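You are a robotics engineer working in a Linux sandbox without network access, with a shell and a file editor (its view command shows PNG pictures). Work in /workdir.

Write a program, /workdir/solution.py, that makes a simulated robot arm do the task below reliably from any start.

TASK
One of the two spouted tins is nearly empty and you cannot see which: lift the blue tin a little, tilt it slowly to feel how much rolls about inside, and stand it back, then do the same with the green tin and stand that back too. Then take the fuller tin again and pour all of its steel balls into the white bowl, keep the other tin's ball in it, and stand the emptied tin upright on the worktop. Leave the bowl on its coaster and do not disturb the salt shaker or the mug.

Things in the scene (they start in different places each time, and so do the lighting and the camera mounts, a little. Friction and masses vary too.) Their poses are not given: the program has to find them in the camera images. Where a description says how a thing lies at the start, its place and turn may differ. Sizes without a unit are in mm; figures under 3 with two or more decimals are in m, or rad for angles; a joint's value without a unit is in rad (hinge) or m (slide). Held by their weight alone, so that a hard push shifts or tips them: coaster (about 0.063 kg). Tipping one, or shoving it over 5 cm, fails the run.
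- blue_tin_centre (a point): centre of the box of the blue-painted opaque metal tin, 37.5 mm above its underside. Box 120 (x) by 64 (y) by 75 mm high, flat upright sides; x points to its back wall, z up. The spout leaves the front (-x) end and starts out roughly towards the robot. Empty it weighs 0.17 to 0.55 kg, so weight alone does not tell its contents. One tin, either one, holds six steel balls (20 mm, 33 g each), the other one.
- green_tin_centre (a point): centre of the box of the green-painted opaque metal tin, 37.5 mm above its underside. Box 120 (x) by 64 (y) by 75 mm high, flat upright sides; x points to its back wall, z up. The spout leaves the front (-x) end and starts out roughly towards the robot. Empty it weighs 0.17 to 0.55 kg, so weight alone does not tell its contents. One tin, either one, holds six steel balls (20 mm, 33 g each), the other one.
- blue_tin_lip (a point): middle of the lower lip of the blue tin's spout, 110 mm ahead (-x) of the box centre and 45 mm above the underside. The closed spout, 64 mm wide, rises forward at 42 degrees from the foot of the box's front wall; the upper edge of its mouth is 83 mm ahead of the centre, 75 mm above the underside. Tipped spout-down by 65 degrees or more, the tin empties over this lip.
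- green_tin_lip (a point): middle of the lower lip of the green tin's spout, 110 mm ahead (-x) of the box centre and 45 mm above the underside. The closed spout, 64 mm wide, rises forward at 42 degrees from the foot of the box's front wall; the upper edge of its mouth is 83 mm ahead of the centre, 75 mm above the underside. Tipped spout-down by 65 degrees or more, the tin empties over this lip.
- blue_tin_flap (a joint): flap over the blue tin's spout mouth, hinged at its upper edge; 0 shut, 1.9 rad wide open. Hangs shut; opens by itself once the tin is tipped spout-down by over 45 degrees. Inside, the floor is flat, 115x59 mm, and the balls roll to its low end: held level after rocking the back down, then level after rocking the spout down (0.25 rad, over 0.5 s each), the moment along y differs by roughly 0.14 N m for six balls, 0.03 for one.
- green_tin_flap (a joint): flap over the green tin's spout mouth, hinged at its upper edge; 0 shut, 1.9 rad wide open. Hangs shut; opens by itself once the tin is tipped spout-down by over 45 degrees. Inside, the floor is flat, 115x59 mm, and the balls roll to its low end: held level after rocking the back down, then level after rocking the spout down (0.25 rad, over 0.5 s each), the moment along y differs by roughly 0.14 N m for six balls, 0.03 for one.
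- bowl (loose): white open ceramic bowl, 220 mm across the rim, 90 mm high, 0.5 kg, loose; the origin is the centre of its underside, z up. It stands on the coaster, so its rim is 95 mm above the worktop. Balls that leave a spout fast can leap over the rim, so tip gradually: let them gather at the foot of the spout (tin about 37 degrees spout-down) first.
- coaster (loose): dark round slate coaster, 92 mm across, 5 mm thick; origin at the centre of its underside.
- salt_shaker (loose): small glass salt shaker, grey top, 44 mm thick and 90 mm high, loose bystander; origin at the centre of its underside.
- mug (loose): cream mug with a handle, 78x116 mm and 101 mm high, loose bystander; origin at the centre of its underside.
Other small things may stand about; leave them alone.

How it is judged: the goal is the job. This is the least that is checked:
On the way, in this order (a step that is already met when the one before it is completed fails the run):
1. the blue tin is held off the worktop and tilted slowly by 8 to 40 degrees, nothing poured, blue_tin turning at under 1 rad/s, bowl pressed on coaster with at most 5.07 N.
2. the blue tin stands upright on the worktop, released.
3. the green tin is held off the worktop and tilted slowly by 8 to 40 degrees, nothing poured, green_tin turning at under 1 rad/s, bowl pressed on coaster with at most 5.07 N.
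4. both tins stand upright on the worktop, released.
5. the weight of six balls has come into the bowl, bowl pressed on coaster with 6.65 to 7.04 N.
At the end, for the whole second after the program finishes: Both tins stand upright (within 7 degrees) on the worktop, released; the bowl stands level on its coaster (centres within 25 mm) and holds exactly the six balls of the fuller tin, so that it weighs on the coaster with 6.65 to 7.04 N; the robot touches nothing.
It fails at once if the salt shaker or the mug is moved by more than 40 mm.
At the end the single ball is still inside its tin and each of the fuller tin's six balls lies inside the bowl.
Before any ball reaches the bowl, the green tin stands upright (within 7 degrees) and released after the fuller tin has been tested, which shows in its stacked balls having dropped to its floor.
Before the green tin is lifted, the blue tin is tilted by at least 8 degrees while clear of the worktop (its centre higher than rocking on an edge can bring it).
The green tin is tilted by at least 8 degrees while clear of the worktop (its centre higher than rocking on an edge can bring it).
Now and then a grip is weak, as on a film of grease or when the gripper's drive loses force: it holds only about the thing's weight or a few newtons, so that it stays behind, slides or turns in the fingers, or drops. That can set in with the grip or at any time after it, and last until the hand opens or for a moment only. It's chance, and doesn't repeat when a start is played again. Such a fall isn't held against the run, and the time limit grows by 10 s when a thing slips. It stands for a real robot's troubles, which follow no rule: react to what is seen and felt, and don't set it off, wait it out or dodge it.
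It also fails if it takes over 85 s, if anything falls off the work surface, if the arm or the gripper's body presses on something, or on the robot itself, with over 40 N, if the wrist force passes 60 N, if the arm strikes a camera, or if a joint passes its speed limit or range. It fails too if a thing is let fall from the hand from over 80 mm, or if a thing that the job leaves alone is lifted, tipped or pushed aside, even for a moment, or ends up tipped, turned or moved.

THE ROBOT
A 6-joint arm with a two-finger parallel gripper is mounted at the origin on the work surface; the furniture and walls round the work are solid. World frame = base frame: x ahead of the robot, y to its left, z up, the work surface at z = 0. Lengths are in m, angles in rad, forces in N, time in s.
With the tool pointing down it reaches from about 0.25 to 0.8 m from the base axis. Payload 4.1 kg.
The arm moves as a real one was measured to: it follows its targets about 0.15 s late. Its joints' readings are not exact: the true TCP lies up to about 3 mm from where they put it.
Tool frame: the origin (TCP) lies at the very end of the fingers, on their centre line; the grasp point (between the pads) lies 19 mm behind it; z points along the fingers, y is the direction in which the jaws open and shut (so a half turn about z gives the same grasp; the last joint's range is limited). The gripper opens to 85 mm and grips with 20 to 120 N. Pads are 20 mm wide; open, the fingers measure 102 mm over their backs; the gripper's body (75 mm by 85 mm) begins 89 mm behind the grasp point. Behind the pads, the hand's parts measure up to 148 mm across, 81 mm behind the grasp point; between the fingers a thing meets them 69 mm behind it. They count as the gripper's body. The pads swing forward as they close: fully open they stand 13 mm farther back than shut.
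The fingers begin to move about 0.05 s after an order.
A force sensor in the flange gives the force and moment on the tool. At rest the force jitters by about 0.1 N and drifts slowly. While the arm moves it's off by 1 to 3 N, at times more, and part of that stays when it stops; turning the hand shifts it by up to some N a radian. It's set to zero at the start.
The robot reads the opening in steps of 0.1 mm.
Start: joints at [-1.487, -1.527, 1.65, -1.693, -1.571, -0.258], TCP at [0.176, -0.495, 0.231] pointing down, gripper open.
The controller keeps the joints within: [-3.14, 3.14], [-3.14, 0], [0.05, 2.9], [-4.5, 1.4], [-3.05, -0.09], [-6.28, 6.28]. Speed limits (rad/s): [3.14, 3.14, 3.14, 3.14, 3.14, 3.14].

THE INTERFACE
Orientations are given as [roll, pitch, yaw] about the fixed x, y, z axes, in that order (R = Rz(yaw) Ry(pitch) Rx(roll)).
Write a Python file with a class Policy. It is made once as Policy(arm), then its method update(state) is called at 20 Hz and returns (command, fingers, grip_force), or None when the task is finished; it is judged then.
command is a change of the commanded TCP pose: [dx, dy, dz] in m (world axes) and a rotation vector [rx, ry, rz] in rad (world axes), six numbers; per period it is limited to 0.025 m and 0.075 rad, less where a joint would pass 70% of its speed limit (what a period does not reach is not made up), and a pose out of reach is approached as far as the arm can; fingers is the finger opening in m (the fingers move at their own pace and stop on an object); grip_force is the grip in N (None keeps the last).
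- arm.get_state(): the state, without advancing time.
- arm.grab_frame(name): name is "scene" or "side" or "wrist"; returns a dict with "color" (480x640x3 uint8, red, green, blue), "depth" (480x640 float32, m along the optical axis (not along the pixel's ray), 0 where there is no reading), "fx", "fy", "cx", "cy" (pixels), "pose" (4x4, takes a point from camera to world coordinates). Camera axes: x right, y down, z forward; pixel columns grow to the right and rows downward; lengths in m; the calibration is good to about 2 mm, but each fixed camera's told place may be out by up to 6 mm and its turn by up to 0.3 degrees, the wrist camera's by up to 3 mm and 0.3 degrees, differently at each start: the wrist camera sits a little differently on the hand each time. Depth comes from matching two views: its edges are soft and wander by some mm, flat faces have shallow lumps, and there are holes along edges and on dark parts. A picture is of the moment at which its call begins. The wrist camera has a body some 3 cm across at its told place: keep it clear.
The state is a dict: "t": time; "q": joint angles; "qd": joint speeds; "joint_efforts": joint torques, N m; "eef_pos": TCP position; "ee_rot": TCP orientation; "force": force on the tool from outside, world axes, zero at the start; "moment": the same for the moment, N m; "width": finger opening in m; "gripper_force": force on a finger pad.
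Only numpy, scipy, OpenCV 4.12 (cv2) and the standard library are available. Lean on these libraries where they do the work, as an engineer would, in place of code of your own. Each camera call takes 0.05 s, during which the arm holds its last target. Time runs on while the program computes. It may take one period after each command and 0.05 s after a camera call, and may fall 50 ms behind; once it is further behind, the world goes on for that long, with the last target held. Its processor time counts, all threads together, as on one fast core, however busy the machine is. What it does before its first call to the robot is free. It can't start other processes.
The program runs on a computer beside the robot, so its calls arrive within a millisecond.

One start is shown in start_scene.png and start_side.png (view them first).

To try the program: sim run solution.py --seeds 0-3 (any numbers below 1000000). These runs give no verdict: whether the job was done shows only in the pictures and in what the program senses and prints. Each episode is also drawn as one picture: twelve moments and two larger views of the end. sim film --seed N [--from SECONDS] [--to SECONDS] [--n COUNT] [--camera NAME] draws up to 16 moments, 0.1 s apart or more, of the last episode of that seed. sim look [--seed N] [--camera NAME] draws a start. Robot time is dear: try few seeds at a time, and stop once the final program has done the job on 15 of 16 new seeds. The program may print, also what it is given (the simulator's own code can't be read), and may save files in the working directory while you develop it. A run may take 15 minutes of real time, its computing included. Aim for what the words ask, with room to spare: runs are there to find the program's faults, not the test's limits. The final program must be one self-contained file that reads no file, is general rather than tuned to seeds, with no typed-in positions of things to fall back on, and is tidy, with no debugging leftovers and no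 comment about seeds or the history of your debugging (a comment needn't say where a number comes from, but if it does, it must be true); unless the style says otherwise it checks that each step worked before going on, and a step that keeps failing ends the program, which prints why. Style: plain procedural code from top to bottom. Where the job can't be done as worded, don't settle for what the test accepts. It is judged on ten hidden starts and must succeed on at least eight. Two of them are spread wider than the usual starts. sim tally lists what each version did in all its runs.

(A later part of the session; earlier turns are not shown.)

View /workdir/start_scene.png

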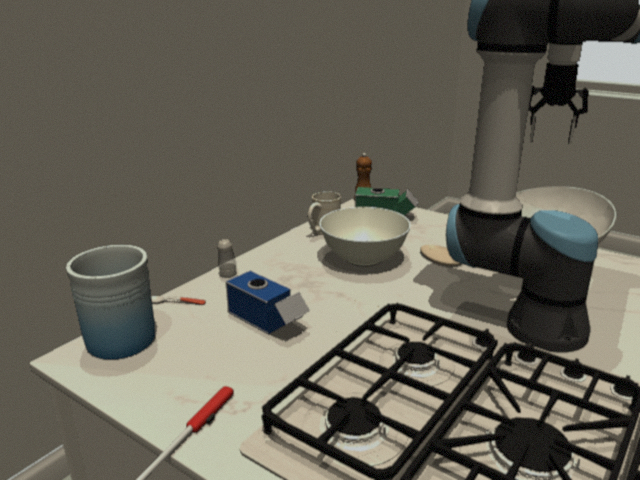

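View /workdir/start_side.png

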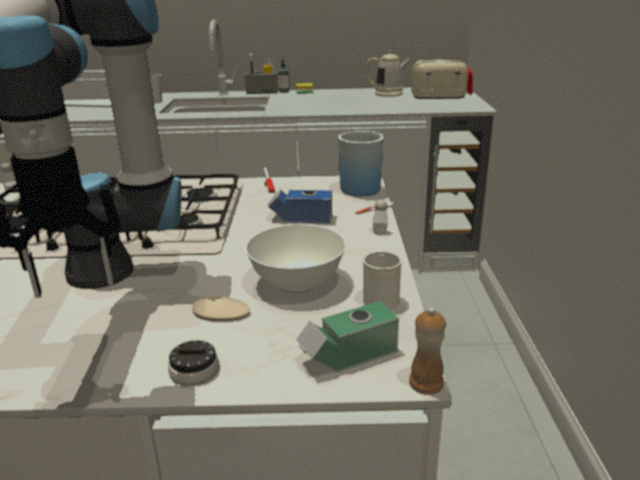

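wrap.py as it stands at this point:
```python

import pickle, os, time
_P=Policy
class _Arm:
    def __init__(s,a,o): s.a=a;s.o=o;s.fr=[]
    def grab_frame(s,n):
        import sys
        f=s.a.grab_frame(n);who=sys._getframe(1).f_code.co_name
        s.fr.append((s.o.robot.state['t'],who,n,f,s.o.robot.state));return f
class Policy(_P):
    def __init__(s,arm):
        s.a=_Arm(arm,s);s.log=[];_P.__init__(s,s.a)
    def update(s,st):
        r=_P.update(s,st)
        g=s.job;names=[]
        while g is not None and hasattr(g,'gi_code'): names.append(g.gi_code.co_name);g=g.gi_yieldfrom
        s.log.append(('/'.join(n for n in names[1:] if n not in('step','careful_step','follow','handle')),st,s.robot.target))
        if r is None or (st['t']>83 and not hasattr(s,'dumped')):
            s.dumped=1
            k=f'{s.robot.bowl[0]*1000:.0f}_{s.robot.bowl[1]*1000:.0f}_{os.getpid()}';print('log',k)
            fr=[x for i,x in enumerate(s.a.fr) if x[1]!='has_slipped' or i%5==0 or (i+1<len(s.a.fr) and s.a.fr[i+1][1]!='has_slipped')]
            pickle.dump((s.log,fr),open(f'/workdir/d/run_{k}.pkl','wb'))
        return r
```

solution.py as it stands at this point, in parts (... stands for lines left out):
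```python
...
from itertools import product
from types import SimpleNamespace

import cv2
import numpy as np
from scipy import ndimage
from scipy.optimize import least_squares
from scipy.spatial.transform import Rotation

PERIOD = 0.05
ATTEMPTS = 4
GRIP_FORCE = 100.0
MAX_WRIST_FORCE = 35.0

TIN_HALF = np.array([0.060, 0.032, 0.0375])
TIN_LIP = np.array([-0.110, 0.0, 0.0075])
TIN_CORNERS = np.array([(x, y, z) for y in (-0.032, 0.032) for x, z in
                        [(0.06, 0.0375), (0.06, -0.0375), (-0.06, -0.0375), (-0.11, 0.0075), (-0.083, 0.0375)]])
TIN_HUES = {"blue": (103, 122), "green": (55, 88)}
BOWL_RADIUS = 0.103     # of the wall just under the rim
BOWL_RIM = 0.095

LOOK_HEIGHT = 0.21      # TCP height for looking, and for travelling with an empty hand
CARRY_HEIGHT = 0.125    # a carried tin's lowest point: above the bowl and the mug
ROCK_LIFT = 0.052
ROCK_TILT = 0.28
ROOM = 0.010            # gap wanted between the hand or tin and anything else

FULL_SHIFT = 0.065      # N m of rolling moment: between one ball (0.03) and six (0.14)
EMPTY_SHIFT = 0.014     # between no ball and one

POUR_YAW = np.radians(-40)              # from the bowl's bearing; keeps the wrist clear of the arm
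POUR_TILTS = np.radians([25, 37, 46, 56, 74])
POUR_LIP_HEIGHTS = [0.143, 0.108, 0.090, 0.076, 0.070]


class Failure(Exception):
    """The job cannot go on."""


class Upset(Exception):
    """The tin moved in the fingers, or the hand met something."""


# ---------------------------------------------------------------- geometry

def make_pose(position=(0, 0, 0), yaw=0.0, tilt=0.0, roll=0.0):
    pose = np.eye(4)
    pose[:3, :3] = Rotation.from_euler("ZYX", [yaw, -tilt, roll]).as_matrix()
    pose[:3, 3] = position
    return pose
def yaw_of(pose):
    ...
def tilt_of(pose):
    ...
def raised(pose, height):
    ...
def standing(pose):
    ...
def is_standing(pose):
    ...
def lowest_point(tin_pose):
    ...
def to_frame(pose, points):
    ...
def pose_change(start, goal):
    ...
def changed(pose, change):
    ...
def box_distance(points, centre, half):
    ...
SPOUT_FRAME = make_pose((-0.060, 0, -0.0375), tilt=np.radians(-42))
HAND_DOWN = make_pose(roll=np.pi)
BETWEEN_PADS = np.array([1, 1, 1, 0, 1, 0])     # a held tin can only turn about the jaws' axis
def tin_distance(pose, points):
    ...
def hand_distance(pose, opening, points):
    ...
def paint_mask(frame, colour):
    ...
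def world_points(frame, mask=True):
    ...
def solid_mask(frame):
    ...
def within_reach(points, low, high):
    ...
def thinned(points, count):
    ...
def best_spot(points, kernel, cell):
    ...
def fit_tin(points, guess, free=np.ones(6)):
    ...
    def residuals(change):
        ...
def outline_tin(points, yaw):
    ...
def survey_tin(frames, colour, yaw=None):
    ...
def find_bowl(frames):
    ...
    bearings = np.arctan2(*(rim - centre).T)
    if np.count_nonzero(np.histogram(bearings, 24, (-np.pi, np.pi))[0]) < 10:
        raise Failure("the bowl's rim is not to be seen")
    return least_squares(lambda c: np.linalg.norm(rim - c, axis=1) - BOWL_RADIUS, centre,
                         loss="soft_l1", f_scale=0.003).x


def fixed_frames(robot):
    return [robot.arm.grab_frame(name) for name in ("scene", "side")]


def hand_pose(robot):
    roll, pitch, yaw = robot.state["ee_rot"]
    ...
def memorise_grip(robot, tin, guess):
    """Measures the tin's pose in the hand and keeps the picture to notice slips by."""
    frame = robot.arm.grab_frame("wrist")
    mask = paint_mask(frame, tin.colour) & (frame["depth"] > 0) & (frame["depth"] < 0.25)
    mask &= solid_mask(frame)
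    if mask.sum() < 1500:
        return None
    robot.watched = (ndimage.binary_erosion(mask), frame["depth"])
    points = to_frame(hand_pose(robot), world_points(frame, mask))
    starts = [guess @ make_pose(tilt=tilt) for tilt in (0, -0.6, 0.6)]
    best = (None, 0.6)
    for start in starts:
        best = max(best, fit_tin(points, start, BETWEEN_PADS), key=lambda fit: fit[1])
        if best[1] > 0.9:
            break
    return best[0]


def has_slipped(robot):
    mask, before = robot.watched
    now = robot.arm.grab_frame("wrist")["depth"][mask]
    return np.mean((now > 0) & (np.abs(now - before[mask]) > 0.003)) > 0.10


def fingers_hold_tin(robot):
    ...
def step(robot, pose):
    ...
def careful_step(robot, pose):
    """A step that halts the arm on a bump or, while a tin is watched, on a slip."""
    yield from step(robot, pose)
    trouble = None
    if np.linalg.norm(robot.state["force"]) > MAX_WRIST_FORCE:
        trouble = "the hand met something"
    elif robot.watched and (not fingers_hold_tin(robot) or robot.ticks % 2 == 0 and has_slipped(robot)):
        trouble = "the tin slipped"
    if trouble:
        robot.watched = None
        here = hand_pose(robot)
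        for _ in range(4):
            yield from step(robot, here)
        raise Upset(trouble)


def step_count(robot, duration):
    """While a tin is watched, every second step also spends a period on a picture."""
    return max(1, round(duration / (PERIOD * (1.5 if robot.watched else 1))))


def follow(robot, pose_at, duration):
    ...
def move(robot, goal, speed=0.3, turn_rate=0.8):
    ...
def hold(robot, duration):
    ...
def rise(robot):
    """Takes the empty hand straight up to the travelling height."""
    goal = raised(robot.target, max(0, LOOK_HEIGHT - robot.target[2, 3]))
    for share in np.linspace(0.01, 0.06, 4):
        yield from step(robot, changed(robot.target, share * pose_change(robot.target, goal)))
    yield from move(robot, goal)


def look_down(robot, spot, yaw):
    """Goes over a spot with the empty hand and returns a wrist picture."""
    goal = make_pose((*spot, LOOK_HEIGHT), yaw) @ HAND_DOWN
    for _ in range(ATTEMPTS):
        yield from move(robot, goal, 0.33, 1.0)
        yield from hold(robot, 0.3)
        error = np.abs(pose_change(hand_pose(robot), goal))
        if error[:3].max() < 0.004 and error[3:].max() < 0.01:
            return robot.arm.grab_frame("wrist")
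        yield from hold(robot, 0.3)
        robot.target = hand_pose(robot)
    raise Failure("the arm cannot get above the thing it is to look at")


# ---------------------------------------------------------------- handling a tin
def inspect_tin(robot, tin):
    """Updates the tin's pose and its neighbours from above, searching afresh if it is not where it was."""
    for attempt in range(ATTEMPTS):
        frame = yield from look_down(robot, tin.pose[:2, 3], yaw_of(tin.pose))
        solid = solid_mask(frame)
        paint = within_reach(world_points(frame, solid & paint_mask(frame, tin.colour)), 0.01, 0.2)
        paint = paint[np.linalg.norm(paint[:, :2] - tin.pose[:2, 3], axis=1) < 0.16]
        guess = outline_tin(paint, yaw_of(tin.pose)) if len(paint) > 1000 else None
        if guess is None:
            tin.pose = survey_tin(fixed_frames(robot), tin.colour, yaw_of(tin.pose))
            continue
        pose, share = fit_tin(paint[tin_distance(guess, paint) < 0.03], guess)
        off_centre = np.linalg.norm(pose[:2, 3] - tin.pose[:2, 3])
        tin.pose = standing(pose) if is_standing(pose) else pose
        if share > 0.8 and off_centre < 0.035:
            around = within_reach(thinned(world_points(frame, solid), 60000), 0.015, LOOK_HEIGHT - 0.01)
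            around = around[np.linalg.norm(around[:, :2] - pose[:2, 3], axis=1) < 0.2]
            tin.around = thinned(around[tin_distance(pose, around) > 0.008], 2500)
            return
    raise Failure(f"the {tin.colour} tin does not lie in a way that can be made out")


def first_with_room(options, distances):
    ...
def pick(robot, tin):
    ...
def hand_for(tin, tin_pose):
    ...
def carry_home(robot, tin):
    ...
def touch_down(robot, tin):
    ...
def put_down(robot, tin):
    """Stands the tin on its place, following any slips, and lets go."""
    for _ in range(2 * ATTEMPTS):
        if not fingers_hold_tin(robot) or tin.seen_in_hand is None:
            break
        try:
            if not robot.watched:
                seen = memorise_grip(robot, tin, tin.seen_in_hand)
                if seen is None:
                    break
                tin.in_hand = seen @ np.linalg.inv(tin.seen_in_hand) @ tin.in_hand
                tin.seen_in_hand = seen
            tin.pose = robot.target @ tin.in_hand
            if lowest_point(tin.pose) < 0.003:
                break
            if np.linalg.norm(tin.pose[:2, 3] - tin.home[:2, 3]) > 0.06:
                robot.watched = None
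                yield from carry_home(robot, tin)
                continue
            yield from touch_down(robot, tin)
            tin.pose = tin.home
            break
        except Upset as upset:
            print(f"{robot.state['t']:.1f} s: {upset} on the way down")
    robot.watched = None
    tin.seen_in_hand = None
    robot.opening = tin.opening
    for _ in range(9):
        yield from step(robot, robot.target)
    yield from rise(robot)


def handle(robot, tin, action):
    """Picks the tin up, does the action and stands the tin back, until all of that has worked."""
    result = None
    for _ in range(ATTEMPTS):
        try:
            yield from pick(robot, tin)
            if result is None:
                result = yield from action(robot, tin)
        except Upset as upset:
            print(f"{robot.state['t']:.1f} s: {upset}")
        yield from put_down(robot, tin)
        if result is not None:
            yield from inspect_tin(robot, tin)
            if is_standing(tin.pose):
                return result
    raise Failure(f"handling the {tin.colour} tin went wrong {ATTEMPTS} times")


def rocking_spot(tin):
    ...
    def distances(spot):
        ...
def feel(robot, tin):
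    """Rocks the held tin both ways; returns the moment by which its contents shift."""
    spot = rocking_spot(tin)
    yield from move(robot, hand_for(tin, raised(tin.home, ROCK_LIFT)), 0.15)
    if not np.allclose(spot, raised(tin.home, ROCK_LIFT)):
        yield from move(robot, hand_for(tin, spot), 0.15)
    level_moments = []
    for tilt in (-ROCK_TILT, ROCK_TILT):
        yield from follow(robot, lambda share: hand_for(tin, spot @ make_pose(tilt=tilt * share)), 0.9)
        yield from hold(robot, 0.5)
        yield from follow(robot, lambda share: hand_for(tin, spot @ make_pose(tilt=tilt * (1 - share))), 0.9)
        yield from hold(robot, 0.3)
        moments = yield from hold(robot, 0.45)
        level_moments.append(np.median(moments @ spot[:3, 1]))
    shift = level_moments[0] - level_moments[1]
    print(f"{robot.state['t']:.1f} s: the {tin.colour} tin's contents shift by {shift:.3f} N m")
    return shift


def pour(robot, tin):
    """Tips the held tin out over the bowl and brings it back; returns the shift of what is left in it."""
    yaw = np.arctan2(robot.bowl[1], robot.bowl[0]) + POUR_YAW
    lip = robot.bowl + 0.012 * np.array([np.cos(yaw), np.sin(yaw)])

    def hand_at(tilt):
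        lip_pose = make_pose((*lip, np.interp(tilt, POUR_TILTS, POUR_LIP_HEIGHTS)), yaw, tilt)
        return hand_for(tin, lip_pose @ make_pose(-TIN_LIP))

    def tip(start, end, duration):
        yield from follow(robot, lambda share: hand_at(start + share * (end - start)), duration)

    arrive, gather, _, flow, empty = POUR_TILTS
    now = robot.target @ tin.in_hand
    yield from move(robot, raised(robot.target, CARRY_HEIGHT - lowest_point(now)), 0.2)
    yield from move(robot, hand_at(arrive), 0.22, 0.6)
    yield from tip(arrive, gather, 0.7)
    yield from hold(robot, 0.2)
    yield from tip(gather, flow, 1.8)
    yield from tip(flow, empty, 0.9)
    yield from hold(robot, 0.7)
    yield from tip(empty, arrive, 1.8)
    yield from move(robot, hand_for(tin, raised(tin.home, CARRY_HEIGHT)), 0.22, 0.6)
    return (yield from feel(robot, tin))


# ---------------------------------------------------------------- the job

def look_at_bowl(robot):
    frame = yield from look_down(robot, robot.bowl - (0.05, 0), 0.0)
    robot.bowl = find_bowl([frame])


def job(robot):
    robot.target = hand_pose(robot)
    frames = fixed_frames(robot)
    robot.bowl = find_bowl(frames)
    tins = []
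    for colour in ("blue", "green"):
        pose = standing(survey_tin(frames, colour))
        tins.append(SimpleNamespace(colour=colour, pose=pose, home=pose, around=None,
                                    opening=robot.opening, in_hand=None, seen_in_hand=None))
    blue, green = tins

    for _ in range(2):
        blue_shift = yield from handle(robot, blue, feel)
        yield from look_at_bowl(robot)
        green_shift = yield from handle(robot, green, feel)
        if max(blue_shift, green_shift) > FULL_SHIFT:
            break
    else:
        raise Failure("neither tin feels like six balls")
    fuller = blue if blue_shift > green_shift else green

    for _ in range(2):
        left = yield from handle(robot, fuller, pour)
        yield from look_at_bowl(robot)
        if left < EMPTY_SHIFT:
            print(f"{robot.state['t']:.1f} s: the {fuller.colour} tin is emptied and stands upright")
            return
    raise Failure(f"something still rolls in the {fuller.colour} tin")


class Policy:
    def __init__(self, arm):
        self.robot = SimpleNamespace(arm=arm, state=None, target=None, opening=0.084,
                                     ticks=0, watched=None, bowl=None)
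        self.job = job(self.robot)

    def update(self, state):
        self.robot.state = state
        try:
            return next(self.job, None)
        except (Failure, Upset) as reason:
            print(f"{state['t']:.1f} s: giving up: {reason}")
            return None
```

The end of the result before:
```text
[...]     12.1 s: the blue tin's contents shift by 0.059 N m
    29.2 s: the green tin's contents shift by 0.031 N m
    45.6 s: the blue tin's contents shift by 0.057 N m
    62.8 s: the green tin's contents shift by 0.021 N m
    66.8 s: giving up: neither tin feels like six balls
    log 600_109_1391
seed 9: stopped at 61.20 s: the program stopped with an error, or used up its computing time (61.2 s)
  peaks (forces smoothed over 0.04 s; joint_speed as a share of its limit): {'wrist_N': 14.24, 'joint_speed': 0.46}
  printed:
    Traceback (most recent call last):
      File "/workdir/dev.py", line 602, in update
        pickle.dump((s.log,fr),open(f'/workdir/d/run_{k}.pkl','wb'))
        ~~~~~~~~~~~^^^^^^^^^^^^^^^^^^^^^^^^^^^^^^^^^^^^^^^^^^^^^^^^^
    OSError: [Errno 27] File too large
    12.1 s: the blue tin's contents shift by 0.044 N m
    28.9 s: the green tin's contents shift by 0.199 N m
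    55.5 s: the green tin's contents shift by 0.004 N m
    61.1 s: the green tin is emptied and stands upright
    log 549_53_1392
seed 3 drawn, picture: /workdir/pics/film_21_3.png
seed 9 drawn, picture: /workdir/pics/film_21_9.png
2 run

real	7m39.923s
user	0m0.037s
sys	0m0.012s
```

```bash
cd /workdir; rm -f d/run_*; python3 - <<'E'
s=open('solution.py').read()
a=s.index('    level_moments = []');b=s.index('''    print(f"{robot.state['t']:.1f} s: the {tin.colour} tin's contents''')
s=s[:a]+'''    tilts = np.array([-ROCK_TILT, -REST_TILT, ROCK_TILT, REST_TILT])
    moments = []
    for tilt in tilts:
        yield from move(robot, hand_for(tin, spot @ make_pose(tilt=tilt)), turn_rate=0.55)
        yield from hold(robot, 0.35)
        felt = yield from hold(robot, 0.4)
        moments.append(np.mean(felt @ spot[:3, 1]))
    # The rigid load's moment is smooth in the tilt; the balls add a jump where its sign changes.
    terms = np.c_[np.sin(tilts), np.cos(tilts), -np.sign(tilts) * np.cos(tilts) / 2]
    shift = np.linalg.lstsq(terms, moments)[0][2]
'''+s[b:]
s=s.replace("ROCK_TILT = 0.28\n","ROCK_TILT = 0.30\nREST_TILT = 0.06        # nearly level, yet enough to keep the balls at the low end\n")
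s=s.replace("robot.ticks % 2 == 0","robot.ticks % WATCH_EVERY == 0").replace("ATTEMPTS = 4\n","WATCH_EVERY = 8         # periods between pictures of a held tin\nATTEMPTS = 4\n")
s=s.replace('''every second step also spends a period on a picture."""
    return max(1, round(duration / (PERIOD * (1.5 if robot.watched else 1))))''','''some periods are spent on pictures."""
    return max(1, round(duration / (PERIOD * (1 + bool(robot.watched) / WATCH_EVERY))))''')
open('solution.py','w').write(s)
s=open('wrap.py').read()
s=s.replace("f=s.a.grab_frame(n);","t=time.time();f=s.a.grab_frame(n);s.rt=getattr(s,'rt',0)+time.time()-t;")
s=s.replace("s.fr.append((s.o.robot.state['t'],who,n,f,s.o.robot.state));return f","s.fr.append((s.o.robot.state['t'],who,n,f,s.o.robot.state));return f")
a=s.index("            fr=[x")
s=s[:a]+'''            print('frames',len(s.a.fr),'real',round(s.a.rt),round(time.time()-s.t0))
            pickle.dump(s.log,open(f'/workdir/d/run_{k}.pkl','wb'))
            os.makedirs(f'/workdir/d/fr_{k}',exist_ok=True)
            for i,x in enumerate(s.a.fr): pickle.dump(x,open(f'/workdir/d/fr_{k}/{i:03d}.pkl','wb'))
        return r
'''
s=s.replace("s.log=[];","s.log=[];s.t0=time.time();")
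open('wrap.py','w').write(s)
E
df -h . | tail -1; cat solution.py wrap.py > dev.py; time sim run dev.py --seeds 3,9
```

View /workdir/pics/film_21_9.png

```text
/dev/vda        252G  2.4G   79G   3% /
seed 3: ran (68.78 s, 0.23 s of it while the program computed)
  peaks (forces smoothed over 0.04 s; joint_speed as a share of its limit): {'wrist_N': 13.77, 'joint_speed': 0.43}
  printed:
    12.8 s: the blue tin's contents shift by 0.142 N m
    30.9 s: the green tin's contents shift by 0.015 N m
    60.8 s: the blue tin's contents shift by -0.012 N m
    67.2 s: the blue tin is emptied and stands upright
    log 599_110_1447
    frames 103 real 72 178
seed 9: stopped at 85.00 s: out of time (85.0 s, 0.1 s of it while the program computed)
  peaks (forces smoothed over 0.04 s; joint_speed as a share of its limit): {'wrist_N': 14.04, 'joint_speed': 0.45}
  printed:
    12.8 s: the blue tin's contents shift by 0.039 N m
    30.6 s: the green tin's contents shift by 0.202 N m
    58.0 s: the green tin's contents shift by 0.015 N m
    log 549_53_1448
    frames 139 real 188 310
seed 3 drawn, picture: /workdir/pics/film_23_3.png
seed 9 drawn, picture: /workdir/pics/film_23_9.png
2 run

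real	5m28.775s
user	0m0.043s
sys	0m0.016s
```

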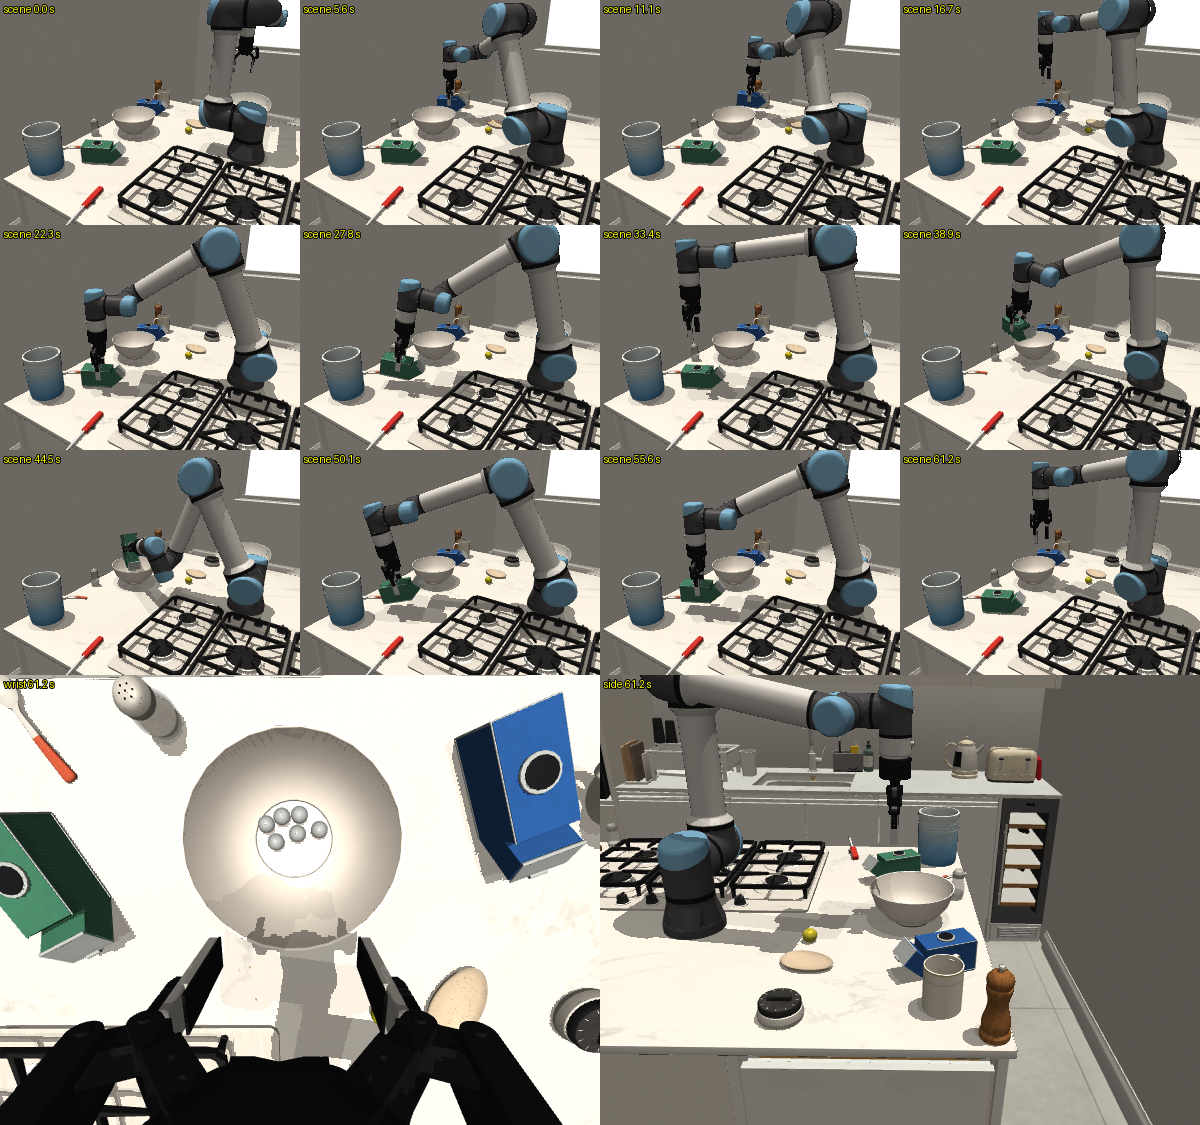

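```bash
cd /workdir; cat > an2.py <<'E'
import pickle,numpy as np,cv2,glob,sys,itertools
from scipy.spatial.transform import Rotation as Rot
np.set_printoptions(precision=3,suppress=True,linewidth=220)
log=pickle.load(open(glob.glob(f'd/run_*{sys.argv[1]}*')[0],'rb'))
for tag,g in itertools.groupby(log,lambda x:x[0]):
    g=[x[1] for x in g];F=np.array([s['force'] for s in g]);M=np.array([s['moment'] for s in g]);Rs=Rot.from_euler('xyz',[s['ee_rot'] for s in g]);R=Rs[-1].as_matrix()
    w=np.linalg.norm((Rs[1:]*Rs[:-1].inv()).as_rotvec(),axis=1)/np.diff([s['t'] for s in g]) if len(g)>1 else [0]
    print(f"{g[-1]['t']:.2f}",tag,g[-1]['eef_pos'],'tilt %.1f'%np.degrees(np.arcsin(R[2,0])),'w %.2f'%max(w),'Fz %.1f max %.1f'%(F[-1,2],F[:,2].max()),'wd %.1f gf %.0f'%(g[-1]['width']*1e3,g[-1]['gripper_force']),M@-R[:,1] if 'hold' in tag and ('feel' in tag or 'pour' in tag) else '',g[-1]['q'] if tag=='pour/hold' else '')
E
python3 an2.py 1448 | head -90; python3 - <<'E'
import pickle,glob,cv2,numpy as np
ims=[]
for d in sorted(glob.glob('d/fr_*')):
    fs=[pickle.load(open(p,'rb')) for p in sorted(glob.glob(d+'/*'))]
    L=[x for x in fs if x[1]=='look_down' and abs(x[4]['ee_rot'][2])<.01]
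    f=L[-1][3];ims.append(np.hstack([cv2.resize(f['color'][100:260,230:390,::-1],(640,640)),cv2.resize(cv2.applyColorMap(np.clip((f['depth'][100:260,230:390]-.35)/.06*255,0,255).astype('u1'),cv2.COLORMAP_TURBO),(640,640))]))
cv2.imwrite('m.png',np.vstack(ims))
E
```

View /workdir/m.png

```text
2.15 pick/inspect_tin/look_down/move [ 0.592 -0.191  0.211] tilt 0.0 w 1.12 Fz -0.2 max 1.6 wd 84.0 gf 0  
2.45 pick/inspect_tin/look_down/hold [ 0.603 -0.183  0.21 ] tilt 0.0 w 0.21 Fz -0.2 max 0.5 wd 84.0 gf 0  
4.35 pick/move [ 0.606 -0.188  0.036] tilt -0.0 w 0.03 Fz 0.0 max 1.5 wd 84.0 gf 0  
5.00 pick/hold [ 0.607 -0.188  0.031] tilt 0.1 w 0.04 Fz 9.1 max 16.1 wd 60.7 gf 109  
6.85 feel/move [ 0.605 -0.189  0.085] tilt -16.1 w 0.44 Fz -5.1 max 9.4 wd 60.7 gf 109  
7.55 feel/hold [ 0.604 -0.189  0.085] tilt -17.2 w 0.11 Fz -5.4 max -5.0 wd 60.7 gf 109 [-0.876 -0.889 -0.89  -0.89  -0.893 -0.9   -0.894 -0.897 -0.886 -0.894 -0.893 -0.89  -0.895] 
8.45 feel/move [ 0.605 -0.188  0.083] tilt -5.2 w 0.41 Fz -5.1 max -4.2 wd 60.7 gf 109  
9.20 feel/hold [ 0.606 -0.188  0.082] tilt -3.5 w 0.16 Fz -4.4 max -4.2 wd 60.7 gf 109 [-0.203 -0.175 -0.187 -0.178 -0.185 -0.188 -0.184 -0.186 -0.179 -0.182 -0.187 -0.189 -0.188] 
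10.30 feel/move [ 0.608 -0.187  0.078] tilt 15.3 w 0.51 Fz -4.7 max -3.3 wd 60.7 gf 109  
11.05 feel/hold [ 0.608 -0.187  0.078] tilt 17.1 w 0.13 Fz -3.6 max -3.5 wd 60.7 gf 109 [0.848 0.863 0.865 0.88  0.82  0.822 0.828 0.816 0.857 0.802 0.824 0.829 0.864] 
11.95 feel/move [ 0.607 -0.188  0.08 ] tilt 5.0 w 0.43 Fz -4.6 max -3.7 wd 60.7 gf 109  
12.70 feel/hold [ 0.606 -0.188  0.081] tilt 3.4 w 0.15 Fz -4.3 max -4.0 wd 60.7 gf 109 [0.152 0.119 0.12  0.134 0.142 0.132 0.135 0.124 0.129 0.138 0.128 0.135 0.143] 
14.05 put_down/touch_down/move [ 0.606 -0.188  0.037] tilt -0.1 w 0.17 Fz -4.6 max -3.6 wd 60.7 gf 109  
14.60 put_down/touch_down [ 0.606 -0.188  0.031] tilt -0.0 w 0.00 Fz -0.9 max -0.9 wd 60.7 gf 110  
15.05 put_down [ 0.606 -0.188  0.03 ] tilt 0.0 w 0.01 Fz 0.4 max 7.6 wd 84.0 gf 0  
15.25 put_down/rise [ 0.606 -0.188  0.032] tilt -0.0 w 0.01 Fz -1.3 max 0.2 wd 84.0 gf 0  
16.20 put_down/rise/move [ 0.607 -0.188  0.195] tilt 0.0 w 0.02 Fz 0.2 max 0.5 wd 84.0 gf 0  
16.70 inspect_tin/look_down/move [ 0.614 -0.185  0.21 ] tilt 0.0 w 0.01 Fz -0.7 max 0.5 wd 84.0 gf 0  
17.00 inspect_tin/look_down/hold [ 0.617 -0.184  0.21 ] tilt 0.0 w 0.00 Fz -0.3 max -0.0 wd 84.0 gf 0  
18.30 look_at_bowl/look_down/move [0.502 0.043 0.21 ] tilt 0.0 w 0.45 Fz 0.1 max 0.7 wd 84.0 gf 0  
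18.60 look_at_bowl/look_down/hold [0.494 0.057 0.21 ] tilt 0.0 w 0.12 Fz -0.3 max 0.1 wd 84.0 gf 0  
20.05 pick/inspect_tin/look_down/move [0.497 0.359 0.21 ] tilt -0.0 w 0.44 Fz -1.0 max 1.0 wd 84.0 gf 0  
20.35 pick/inspect_tin/look_down/hold [0.497 0.374 0.21 ] tilt 0.0 w 0.11 Fz -0.1 max -0.1 wd 84.0 gf 0  
22.25 pick/move [0.503 0.353 0.036] tilt -0.0 w 0.08 Fz -0.2 max 1.2 wd 84.0 gf 0  
22.90 pick/hold [0.504 0.353 0.031] tilt 0.1 w 0.04 Fz 10.2 max 14.5 wd 60.7 gf 109  
24.75 feel/move [0.502 0.352 0.085] tilt -15.5 w 0.47 Fz -6.6 max 10.1 wd 60.7 gf 109  
25.50 feel/hold [0.501 0.352 0.085] tilt -17.2 w 0.16 Fz -7.0 max -6.9 wd 60.7 gf 109 [-1.239 -1.013 -1.007 -1.018 -1.009 -1.012 -1.024 -1.017 -1.009 -1.012 -1.018 -1.017 -1.006] 
26.40 feel/move [0.502 0.352 0.082] tilt -5.0 w 0.42 Fz -6.5 max -6.3 wd 60.7 gf 109  
27.10 feel/hold [0.502 0.352 0.082] tilt -3.5 w 0.14 Fz -6.3 max -6.2 wd 60.7 gf 109 [-0.198 -0.161 -0.16  -0.165 -0.161 -0.166 -0.164 -0.166 -0.167 -0.153 -0.16  -0.167 -0.159] 
28.25 feel/move [0.505 0.354 0.078] tilt 15.4 w 0.50 Fz -5.8 max -5.6 wd 60.7 gf 110  
29.00 feel/hold [0.505 0.354 0.078] tilt 17.1 w 0.15 Fz -5.3 max -5.2 wd 60.7 gf 110 [1.061 0.864 0.824 0.931 0.921 0.92  0.926 0.926 0.931 0.933 0.92  0.918 0.932] 
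29.90 feel/move [0.504 0.353 0.081] tilt 4.5 w 0.40 Fz -5.9 max -5.3 wd 60.7 gf 110  
30.60 feel/hold [0.503 0.353 0.081] tilt 3.4 w 0.11 Fz -6.3 max -6.1 wd 60.7 gf 110 [0.108 0.07  0.073 0.082 0.069 0.082 0.07  0.073 0.075 0.072 0.07  0.073 0.063] 
31.95 put_down/touch_down/move [0.503 0.353 0.04 ] tilt -0.1 w 0.18 Fz -6.2 max -4.9 wd 60.7 gf 110  
32.45 put_down/touch_down [0.503 0.353 0.031] tilt -0.1 w 0.00 Fz -5.6 max -5.6 wd 60.7 gf 110  
32.95 put_down [0.503 0.353 0.03 ] tilt 0.0 w 0.01 Fz 0.2 max 6.2 wd 84.0 gf 0  
33.15 put_down/rise [0.503 0.353 0.032] tilt -0.0 w 0.01 Fz -1.4 max 0.1 wd 84.0 gf 0  
34.10 put_down/rise/move [0.504 0.353 0.195] tilt 0.0 w 0.02 Fz 0.4 max 0.7 wd 84.0 gf 0  
34.60 inspect_tin/look_down/move [0.511 0.357 0.21 ] tilt 0.0 w 0.01 Fz -0.5 max 0.7 wd 84.0 gf 0  
34.90 inspect_tin/look_down/hold [0.514 0.358 0.21 ] tilt 0.0 w 0.00 Fz -0.6 max -0.1 wd 84.0 gf 0  
35.40 pick/inspect_tin/look_down/move [0.514 0.357 0.21 ] tilt 0.0 w 0.01 Fz -0.5 max -0.3 wd 84.0 gf 0  
35.70 pick/inspect_tin/look_down/hold [0.515 0.357 0.21 ] tilt 0.0 w 0.00 Fz -0.4 max -0.4 wd 84.0 gf 0  
37.60 pick/move [0.504 0.351 0.036] tilt -0.0 w 0.01 Fz -0.8 max 1.3 wd 84.0 gf 0  
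38.25 pick/hold [0.504 0.352 0.031] tilt 0.1 w 0.04 Fz 10.3 max 14.0 wd 60.7 gf 109  
41.70 pour/move [0.634 0.    0.17 ] tilt 24.4 w 0.76 Fz -5.9 max 9.9 wd 60.7 gf 109  
42.40 pour/tip [ 0.632 -0.004  0.157] tilt 34.5 w 0.45 Fz -6.2 max -4.7 wd 60.7 gf 109  
42.60 pour/hold [ 0.631 -0.003  0.154] tilt 36.5 w 0.21 Fz -5.5 max -5.3 wd 60.7 gf 109 [1.961 2.024 2.091 2.068] [-0.07  -1.4    2.038 -2.777 -1.879  0.441]
45.30 pour/tip [0.598 0.02  0.158] tilt 70.9 w 0.52 Fz -3.6 max -2.8 wd 60.7 gf 110  
46.00 pour/hold [0.593 0.022 0.16 ] tilt 73.9 w 0.27 Fz -3.2 max -3.1 wd 60.7 gf 110 [2.826 2.856 2.873 2.831 2.826 2.824 2.829 2.829 2.83  2.825 2.82  2.834] [ 0.156 -1.024  2.293 -4.032 -2.293  0.255]
47.80 pour/tip [ 0.637 -0.008  0.168] tilt 26.9 w 0.73 Fz -3.6 max -2.5 wd 60.7 gf 109  
50.15 pour/move [0.506 0.344 0.155] tilt 0.4 w 0.78 Fz -4.7 max -2.9 wd 60.7 gf 109  
52.10 pour/feel/move [0.502 0.351 0.085] tilt -15.5 w 0.47 Fz -5.1 max -3.3 wd 60.7 gf 109  
52.85 pour/feel/hold [0.502 0.351 0.086] tilt -17.2 w 0.16 Fz -5.1 max -4.7 wd 60.7 gf 109 [-0.898 -0.921 -0.911 -0.905 -0.91  -0.908 -0.908 -0.918 -0.905 -0.906 -0.908 -0.914 -0.912] 
53.75 pour/feel/move [0.503 0.351 0.083] tilt -5.0 w 0.42 Fz -5.0 max -4.8 wd 60.7 gf 109  
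54.45 pour/feel/hold [0.503 0.351 0.082] tilt -3.5 w 0.14 Fz -4.2 max -3.9 wd 60.7 gf 109 [-0.229 -0.201 -0.208 -0.206 -0.213 -0.203 -0.207 -0.205 -0.211 -0.206 -0.213 -0.21  -0.204] 
55.60 pour/feel/move [0.506 0.352 0.078] tilt 15.5 w 0.50 Fz -3.8 max -3.5 wd 60.7 gf 109  
56.35 pour/feel/hold [0.506 0.352 0.078] tilt 17.1 w 0.15 Fz -3.7 max -3.4 wd 60.7 gf 109 [0.824 0.851 0.843 0.83  0.823 0.842 0.844 0.844 0.842 0.845 0.833 0.833 0.839] 
57.25 pour/feel/move [0.504 0.352 0.081] tilt 4.5 w 0.40 Fz -4.3 max -3.6 wd 60.7 gf 109  
57.95 pour/feel/hold [0.504 0.351 0.081] tilt 3.4 w 0.11 Fz -4.1 max -4.1 wd 60.7 gf 109 [0.155 0.133 0.136 0.134 0.128 0.131 0.14  0.136 0.141 0.136 0.13  0.131 0.129] 
59.30 put_down/touch_down/move [0.503 0.351 0.04 ] tilt -0.1 w 0.18 Fz -4.7 max -3.3 wd 60.7 gf 109  
59.85 put_down/touch_down [0.503 0.351 0.031] tilt -0.1 w 0.00 Fz -3.1 max -3.1 wd 60.7 gf 109  
60.35 put_down [0.504 0.351 0.03 ] tilt 0.0 w 0.02 Fz -0.3 max 8.7 wd 84.0 gf 0  
60.55 put_down/rise [0.503 0.351 0.032] tilt -0.0 w 0.01 Fz -1.2 max 0.0 wd 84.0 gf 0  
61.50 put_down/rise/move [0.504 0.352 0.195] tilt 0.1 w 0.02 Fz 0.3 max 0.8 wd 84.0 gf 0  
62.00 inspect_tin/look_down/move [0.511 0.355 0.21 ] tilt 0.0 w 0.01 Fz -0.6 max 0.3 wd 84.0 gf 0  
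62.30 inspect_tin/look_down/hold [0.514 0.357 0.21 ] tilt 0.0 w 0.00 Fz -0.6 max -0.4 wd 84.0 gf 0  
63.70 look_at_bowl/look_down/move [0.501 0.068 0.21 ] tilt 0.0 w 0.51 Fz 0.5 max 0.5 wd 84.0 gf 0  
64.00 look_at_bowl/look_down/hold [0.5   0.053 0.21 ] tilt 0.0 w 0.14 Fz -0.8 max 0.3 wd 84.0 gf 0  
65.40 pick/inspect_tin/look_down/move [0.514 0.339 0.21 ] tilt 0.0 w 0.50 Fz -0.8 max 1.4 wd 84.0 gf 0  
65.70 pick/inspect_tin/look_down/hold [0.515 0.355 0.21 ] tilt 0.0 w 0.13 Fz -0.5 max -0.3 wd 84.0 gf 0  
67.60 pick/move [0.504 0.349 0.036] tilt -0.0 w 0.01 Fz 0.2 max 0.8 wd 84.0 gf 0  
68.25 pick/hold [0.505 0.35  0.031] tilt 0.1 w 0.04 Fz 9.6 max 14.6 wd 60.7 gf 109  
71.75 pour/move [ 0.635 -0.002  0.17 ] tilt 24.6 w 0.78 Fz -4.5 max 10.0 wd 60.7 gf 109  
72.40 pour/tip [ 0.633 -0.005  0.158] tilt 33.8 w 0.40 Fz -3.5 max -2.6 wd 60.7 gf 109  
72.65 pour/hold [ 0.631 -0.003  0.154] tilt 36.7 w 0.28 Fz -4.0 max -3.7 wd 60.7 gf 109 [1.717 1.783 1.816 1.728] [-0.069 -1.401  2.04  -2.781 -1.88   0.441]
75.35 pour/tip [0.596 0.021 0.158] tilt 71.7 w 0.51 Fz -3.3 max -2.5 wd 60.7 gf 109  
76.00 pour/hold [0.593 0.023 0.16 ] tilt 73.9 w 0.20 Fz -3.2 max -2.7 wd 60.7 gf 109 [2.815 2.834 2.856 2.854 2.844 2.83  2.83  2.829 2.824 2.821 2.835 2.834] [ 0.156 -1.025  2.294 -4.033 -2.293  0.255]
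77.80 pour/tip [ 0.636 -0.007  0.167] tilt 27.6 w 0.74 Fz -3.8 max -2.4 wd 60.7 gf 109  
80.15 pour/move [0.507 0.341 0.155] tilt 0.5 w 0.77 Fz -4.3 max -2.9 wd 60.7 gf 109  
82.15 pour/feel/move [0.503 0.349 0.085] tilt -15.9 w 0.46 Fz -5.1 max -2.6 wd 60.7 gf 109  
82.85 pour/feel/hold [0.503 0.349 0.086] tilt -17.2 w 0.13 Fz -5.2 max -4.9 wd 60.7 gf 109 [-0.891 -0.916 -0.925 -0.92  -0.915 -0.915 -0.914 -0.914 -0.905 -0.918 -0.914 -0.917 -0.911] 
83.05 pour/feel/move [0.503 0.349 0.086] tilt -17.2 w 0.02 Fz -5.0 max -4.7 wd 60.7 gf 109
```

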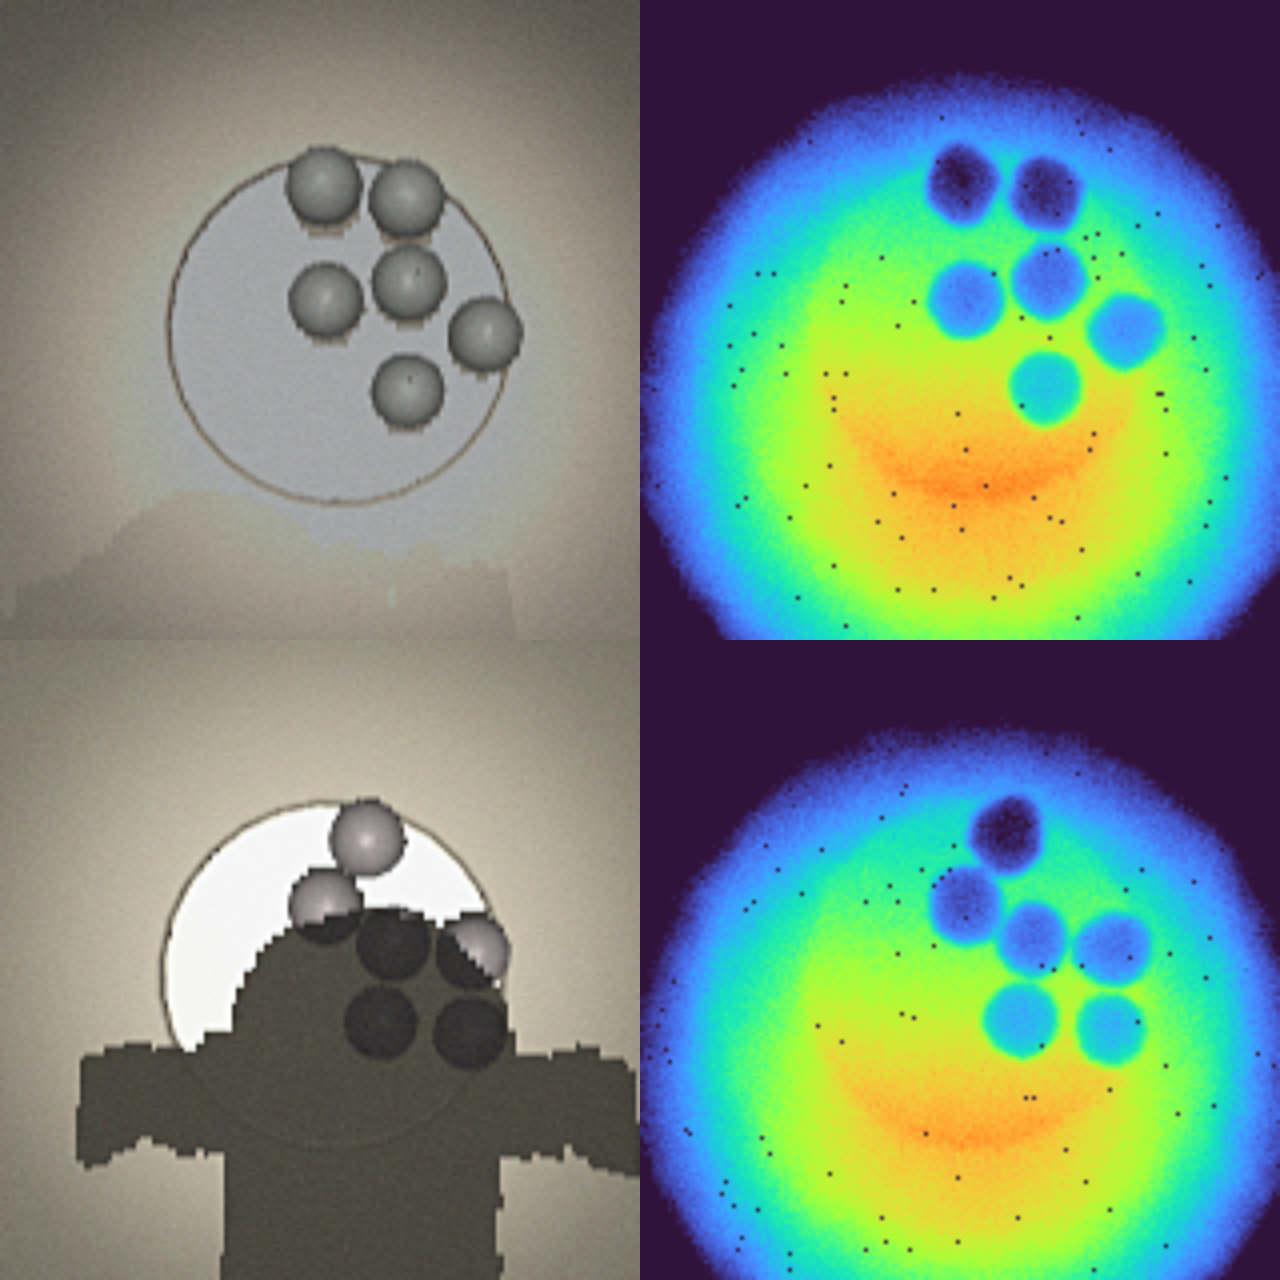

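```bash
cd /workdir; python3 - <<'E'
s=open('solution.py').read()
def rep(a,b):
    global s
    assert a in s,a
    s=s.replace(a,b)
rep('''FULL_SHIFT = 0.065      # N m of rolling moment: between one ball (0.03) and six (0.14)
EMPTY_SHIFT = 0.014     # between no ball and one
''','''FULL_SHIFT = 0.08       # N m of rolling moment: between one ball (0.03) and six (0.14)
''')
rep("BOWL_RIM = 0.095\n","BOWL_RIM = 0.095\nBALL_RADIUS = 0.010\nBALLS = 6\n")
rep("PERIOD = 0.05\n","PERIOD = 0.05\nTIME_LIMIT = 85.0\nSLIP_ALLOWANCE = 10.0\nPOUR_TIME = 26.0        # from the look into the bowl, through a pour, to the next look\n")
rep('''def fixed_frames(robot):''','''def count_balls(frame, bowl):
    """Counts the round bumps that stand on the bowl's floor."""
    depth = cv2.medianBlur(frame["depth"], 3)
    points = world_points({**frame, "depth": depth})
    ring = (np.linalg.norm(points[:, :2] - bowl, axis=1) / 0.003).astype(int)
    inside = ring < 24
    floor = [np.percentile(points[ring == index, 2], 15) if np.any(ring == index) else 1 for index in range(24)]
    floor = np.minimum.accumulate(floor[::-1])[::-1]
    bumps = np.zeros(depth.shape, np.uint8)
    bumps[depth > 0] = inside & (points[:, 2] > floor[np.minimum(ring, 23)] + 0.9 * BALL_RADIUS)
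    if not bumps.any():
        return 0
    radius = frame["fx"] * BALL_RADIUS / np.median(depth[bumps > 0])
    disc = cv2.getStructuringElement(cv2.MORPH_ELLIPSE, (2 * round(0.9 * radius) + 1,) * 2)
    cover = cv2.filter2D(bumps.astype(np.float32), -1, disc / disc.sum())
    count = 0
    while cover.max() > 0.65:
        cv2.circle(cover, cv2.minMaxLoc(cover)[3], round(1.55 * radius), 0, -1)
        count += 1
    return count


def fixed_frames(robot):''')
rep('''(ndimage.binary_erosion(mask), frame["depth"])''','''(ndimage.binary_erosion(mask), frame["depth"], robot.state["gripper_force"])''')
rep('''    mask, before = robot.watched
    now =''','''    """Whether the grip has slackened or, judged by a picture now and then, the tin has moved in it."""
    mask, before, grip = robot.watched
    if not fingers_hold_tin(robot) or robot.state["gripper_force"] < 0.5 * grip - 5:
        return True
    if robot.ticks % WATCH_EVERY:
        return False
    now =''')
rep('''    yield from step(robot, pose)
    trouble = None
    if np.linalg.norm(robot.state["force"]) > MAX_WRIST_FORCE:
        trouble = "the hand met something"
    elif robot.watched and (not fingers_hold_tin(robot) or robot.ticks % WATCH_EVERY == 0 and has_slipped(robot)):
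        trouble = "the tin slipped"
''','''    heading = pose[:3, 3] - robot.target[:3, 3]
    yield from step(robot, pose)
    force = robot.state["force"]
    trouble = None
    if np.linalg.norm(force) > MAX_WRIST_FORCE and force @ heading < 0:
        trouble = "the hand met something"
    elif robot.watched and has_slipped(robot):
        trouble = "the tin slipped"
        robot.deadline = TIME_LIMIT + SLIP_ALLOWANCE
''')
a=s.index('def rise(');b=s.index('def look_down')
s=s[:a]+s[b:]
rep("    yield from rise(robot)\n","    yield from move(robot, raised(robot.target, max(0, LOOK_HEIGHT - robot.target[2, 3])))\n")
rep('''    for _ in range(ATTEMPTS):
        yield from move(robot, goal, 0.33, 1.0)
        yield from hold(robot, 0.3)
        error = np.abs(pose_change(hand_pose(robot), goal))
''','''    for _ in range(ATTEMPTS):
        if np.abs(pose_change(robot.target, goal)).max() > 0.03:
            yield from move(robot, goal, 0.33, 1.0)
        yield from hold(robot, 0.3)
        error = np.abs(pose_change(hand_pose(robot), robot.target))
''')
rep("off_centre = np.linalg.norm(pose[:2, 3] - tin.pose[:2, 3])","off_centre = np.linalg.norm(pose[:2, 3] - robot.target[:2, 3])")
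rep("off_centre < 0.035","off_centre < 0.045")
rep("for attempt in range(ATTEMPTS)","for _ in range(ATTEMPTS)")
rep('''; returns the shift of what is left in it."""''','''. Returns whether it got through undisturbed."""''')
a=s.index('    yield from tip(arrive, gather, 0.7)');b=s.index('# ---------------------------------------------------------------- the job')
s=s[:a]+'''    try:
        yield from tip(arrive, gather, 0.7)
        yield from hold(robot, 0.2)
        yield from tip(gather, flow, 1.8)
        yield from tip(flow, empty, 0.9)
        yield from hold(robot, 0.7)
        yield from tip(empty, arrive, 1.8)
        yield from move(robot, hand_for(tin, raised(tin.home, CARRY_HEIGHT)), 0.22, 0.6)
    except Upset as upset:
        report(robot, f"{upset} over the bowl")
        return False
    return True


'''+s[b:]
rep("    robot.bowl = find_bowl([frame])\n","    robot.bowl = find_bowl([frame])\n    return count_balls(frame, robot.bowl)\n")
rep("def look_at_bowl(robot):\n",'def look_at_bowl(robot):\n    """Updates the bowl\'s place and returns the number of balls in it."""\n')
a=s.index('    for _ in range(2):\n        left');b=s.index('class Policy')
s=s[:a]+'''    for _ in range(ATTEMPTS):
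        yield from handle(robot, fuller, pour)
        count = yield from look_at_bowl(robot)
        if count >= BALLS:
            report(robot, f"done: {count} balls from the {fuller.colour} tin lie in the bowl")
            return
        if robot.state["t"] + POUR_TIME > robot.deadline:
            break
    raise Failure(f"only {count} balls are to be seen in the bowl")


'''+s[b:]
rep("ticks=0, watched=None, bowl=None)","ticks=0, watched=None, bowl=None, deadline=TIME_LIMIT)")
rep('''print(f"{state['t']:.1f} s: giving up: {reason}")''','report(self.robot, f"giving up: {reason}")')
s=s.replace('''print(f"{robot.state['t']:.1f} s: ''','report(robot, f"')
rep('''# ---------------------------------------------------------------- geometry''','''def report(robot, text):
    print(f"{robot.state['t']:.1f} s: {text}")


# ---------------------------------------------------------------- geometry''')
open('solution.py','w').write(s)
E
cat > t2.py <<'E'
from solution import *
import pickle,glob
for d in sorted(glob.glob('d/fr_*')):
    fs=[pickle.load(open(p,'rb')) for p in sorted(glob.glob(d+'/*'))]
    for x in fs:
        if x[1]=='look_down' and abs(x[4]['ee_rot'][2])<.001:
            b=find_bowl([x[3]]);print(d,x[0],b,count_balls(x[3],b))
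E
python3 t2.py;  cat solution.py wrap.py > dev.py; time sim run dev.py --seeds 10-17
```

```text
d/fr_549_53_1448 18.65 [0.54948492 0.052699  ] 7
d/fr_549_53_1448 64.05 [0.54898142 0.05276419] 7
d/fr_599_110_1447 19.25 [0.60036395 0.10892763] 8
d/fr_599_110_1447 67.25 [0.598542   0.11017498] 8
seed 10: ran (57.39 s, 0.34 s of it while the program computed)
  peaks (forces smoothed over 0.04 s; joint_speed as a share of its limit): {'wrist_N': 16.75, 'joint_speed': 0.47}
  printed:
    13.9 s: the blue tin's contents shift by 0.052 N m
    32.2 s: the green tin's contents shift by 0.222 N m
    55.7 s: done: 7 balls from the green tin lie in the bowl
    log 508_23_1556
    frames 86 real 72 150
seed 11: ran (56.94 s, 0.39 s of it while the program computed)
  peaks (forces smoothed over 0.04 s; joint_speed as a share of its limit): {'wrist_N': 13.83, 'joint_speed': 0.48}
  printed:
    13.7 s: the blue tin's contents shift by 0.024 N m
    31.3 s: the green tin's contents shift by 0.181 N m
    55.4 s: done: 8 balls from the green tin lie in the bowl
    log 464_99_1555
    frames 85 real 112 189
seed 12: ran (56.23 s, 0.33 s of it while the program computed)
  peaks (forces smoothed over 0.04 s; joint_speed as a share of its limit): {'wrist_N': 18.56, 'joint_speed': 0.43}
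  printed:
    12.6 s: the blue tin's contents shift by 0.161 N m
    29.8 s: the green tin's contents shift by 0.033 N m
    54.7 s: done: 8 balls from the blue tin lie in the bowl
    log 596_39_1554
    frames 83 real 69 150
seed 13: ran (56.78 s, 0.23 s of it while the program computed)
  peaks (forces smoothed over 0.04 s; joint_speed as a share of its limit): {'wrist_N': 16.3, 'joint_speed': 0.48}
  printed:
    12.4 s: the blue tin's contents shift by 0.178 N m
    29.8 s: the green tin's contents shift by 0.069 N m
    55.3 s: done: 8 balls from the blue tin lie in the bowl
    log 500_15_1557
    frames 83 real 79 156
seed 14: ran (56.7 s, 0.3 s of it while the program computed)
  peaks (forces smoothed over 0.04 s; joint_speed as a share of its limit): {'wrist_N': 15.1, 'joint_speed': 0.44}
  printed:
    12.4 s: the blue tin's contents shift by 0.133 N m
    29.9 s: the green tin's contents shift by 0.038 N m
    55.2 s: done: 8 balls from the blue tin lie in the bowl
    log 592_-101_1586
    frames 83 real 70 156
seed 15: ran (55.41 s, 0.21 s of it while the program computed)
  peaks (forces smoothed over 0.04 s; joint_speed as a share of its limit): {'wrist_N': 17.24, 'joint_speed': 0.47}
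  printed:
    14.1 s: the blue tin's contents shift by 0.020 N m
    31.7 s: the green tin's contents shift by 0.135 N m
    53.9 s: done: 8 balls from the green tin lie in the bowl
    log 469_64_1589
    frames 82 real 130 206
seed 16: ran (56.17 s, 0.07 s of it while the program computed)
  peaks (forces smoothed over 0.04 s; joint_speed as a share of its limit): {'wrist_N': 14.33, 'joint_speed': 0.44}
  printed:
    12.2 s: the blue tin's contents shift by 0.139 N m
    29.4 s: the green tin's contents shift by 0.040 N m
    54.8 s: done: 9 balls from the blue tin lie in the bowl
    log 587_9_1597
    frames 86 real 95 174
seed 17: ran (58.71 s, 0.16 s of it while the program computed)
  peaks (forces smoothed over 0.04 s; joint_speed as a share of its limit): {'wrist_N': 15.16, 'joint_speed': 0.53}
  printed:
    13.7 s: the blue tin's contents shift by 0.144 N m
    31.1 s: the green tin's contents shift by 0.049 N m
    57.2 s: done: 7 balls from the blue tin lie in the bowl
    log 423_-43_1610
    frames 85 real 66 163
seed 10 drawn, picture: /workdir/pics/film_31_10.png
seed 11 drawn, picture: /workdir/pics/film_31_11.png
seed 12 drawn, picture: /workdir/pics/film_31_12.png
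seed 13 drawn, picture: /workdir/pics/film_31_13.png
seed 14 drawn, picture: /workdir/pics/film_31_14.png
seed 15 drawn, picture: /workdir/pics/film_31_15.png
seed 16 drawn, picture: /workdir/pics/film_31_16.png
seed 17 drawn, picture: /workdir/pics/film_31_17.png
8 run

real	6m31.315s
user	0m0.048s
sys	0m0.009s
```

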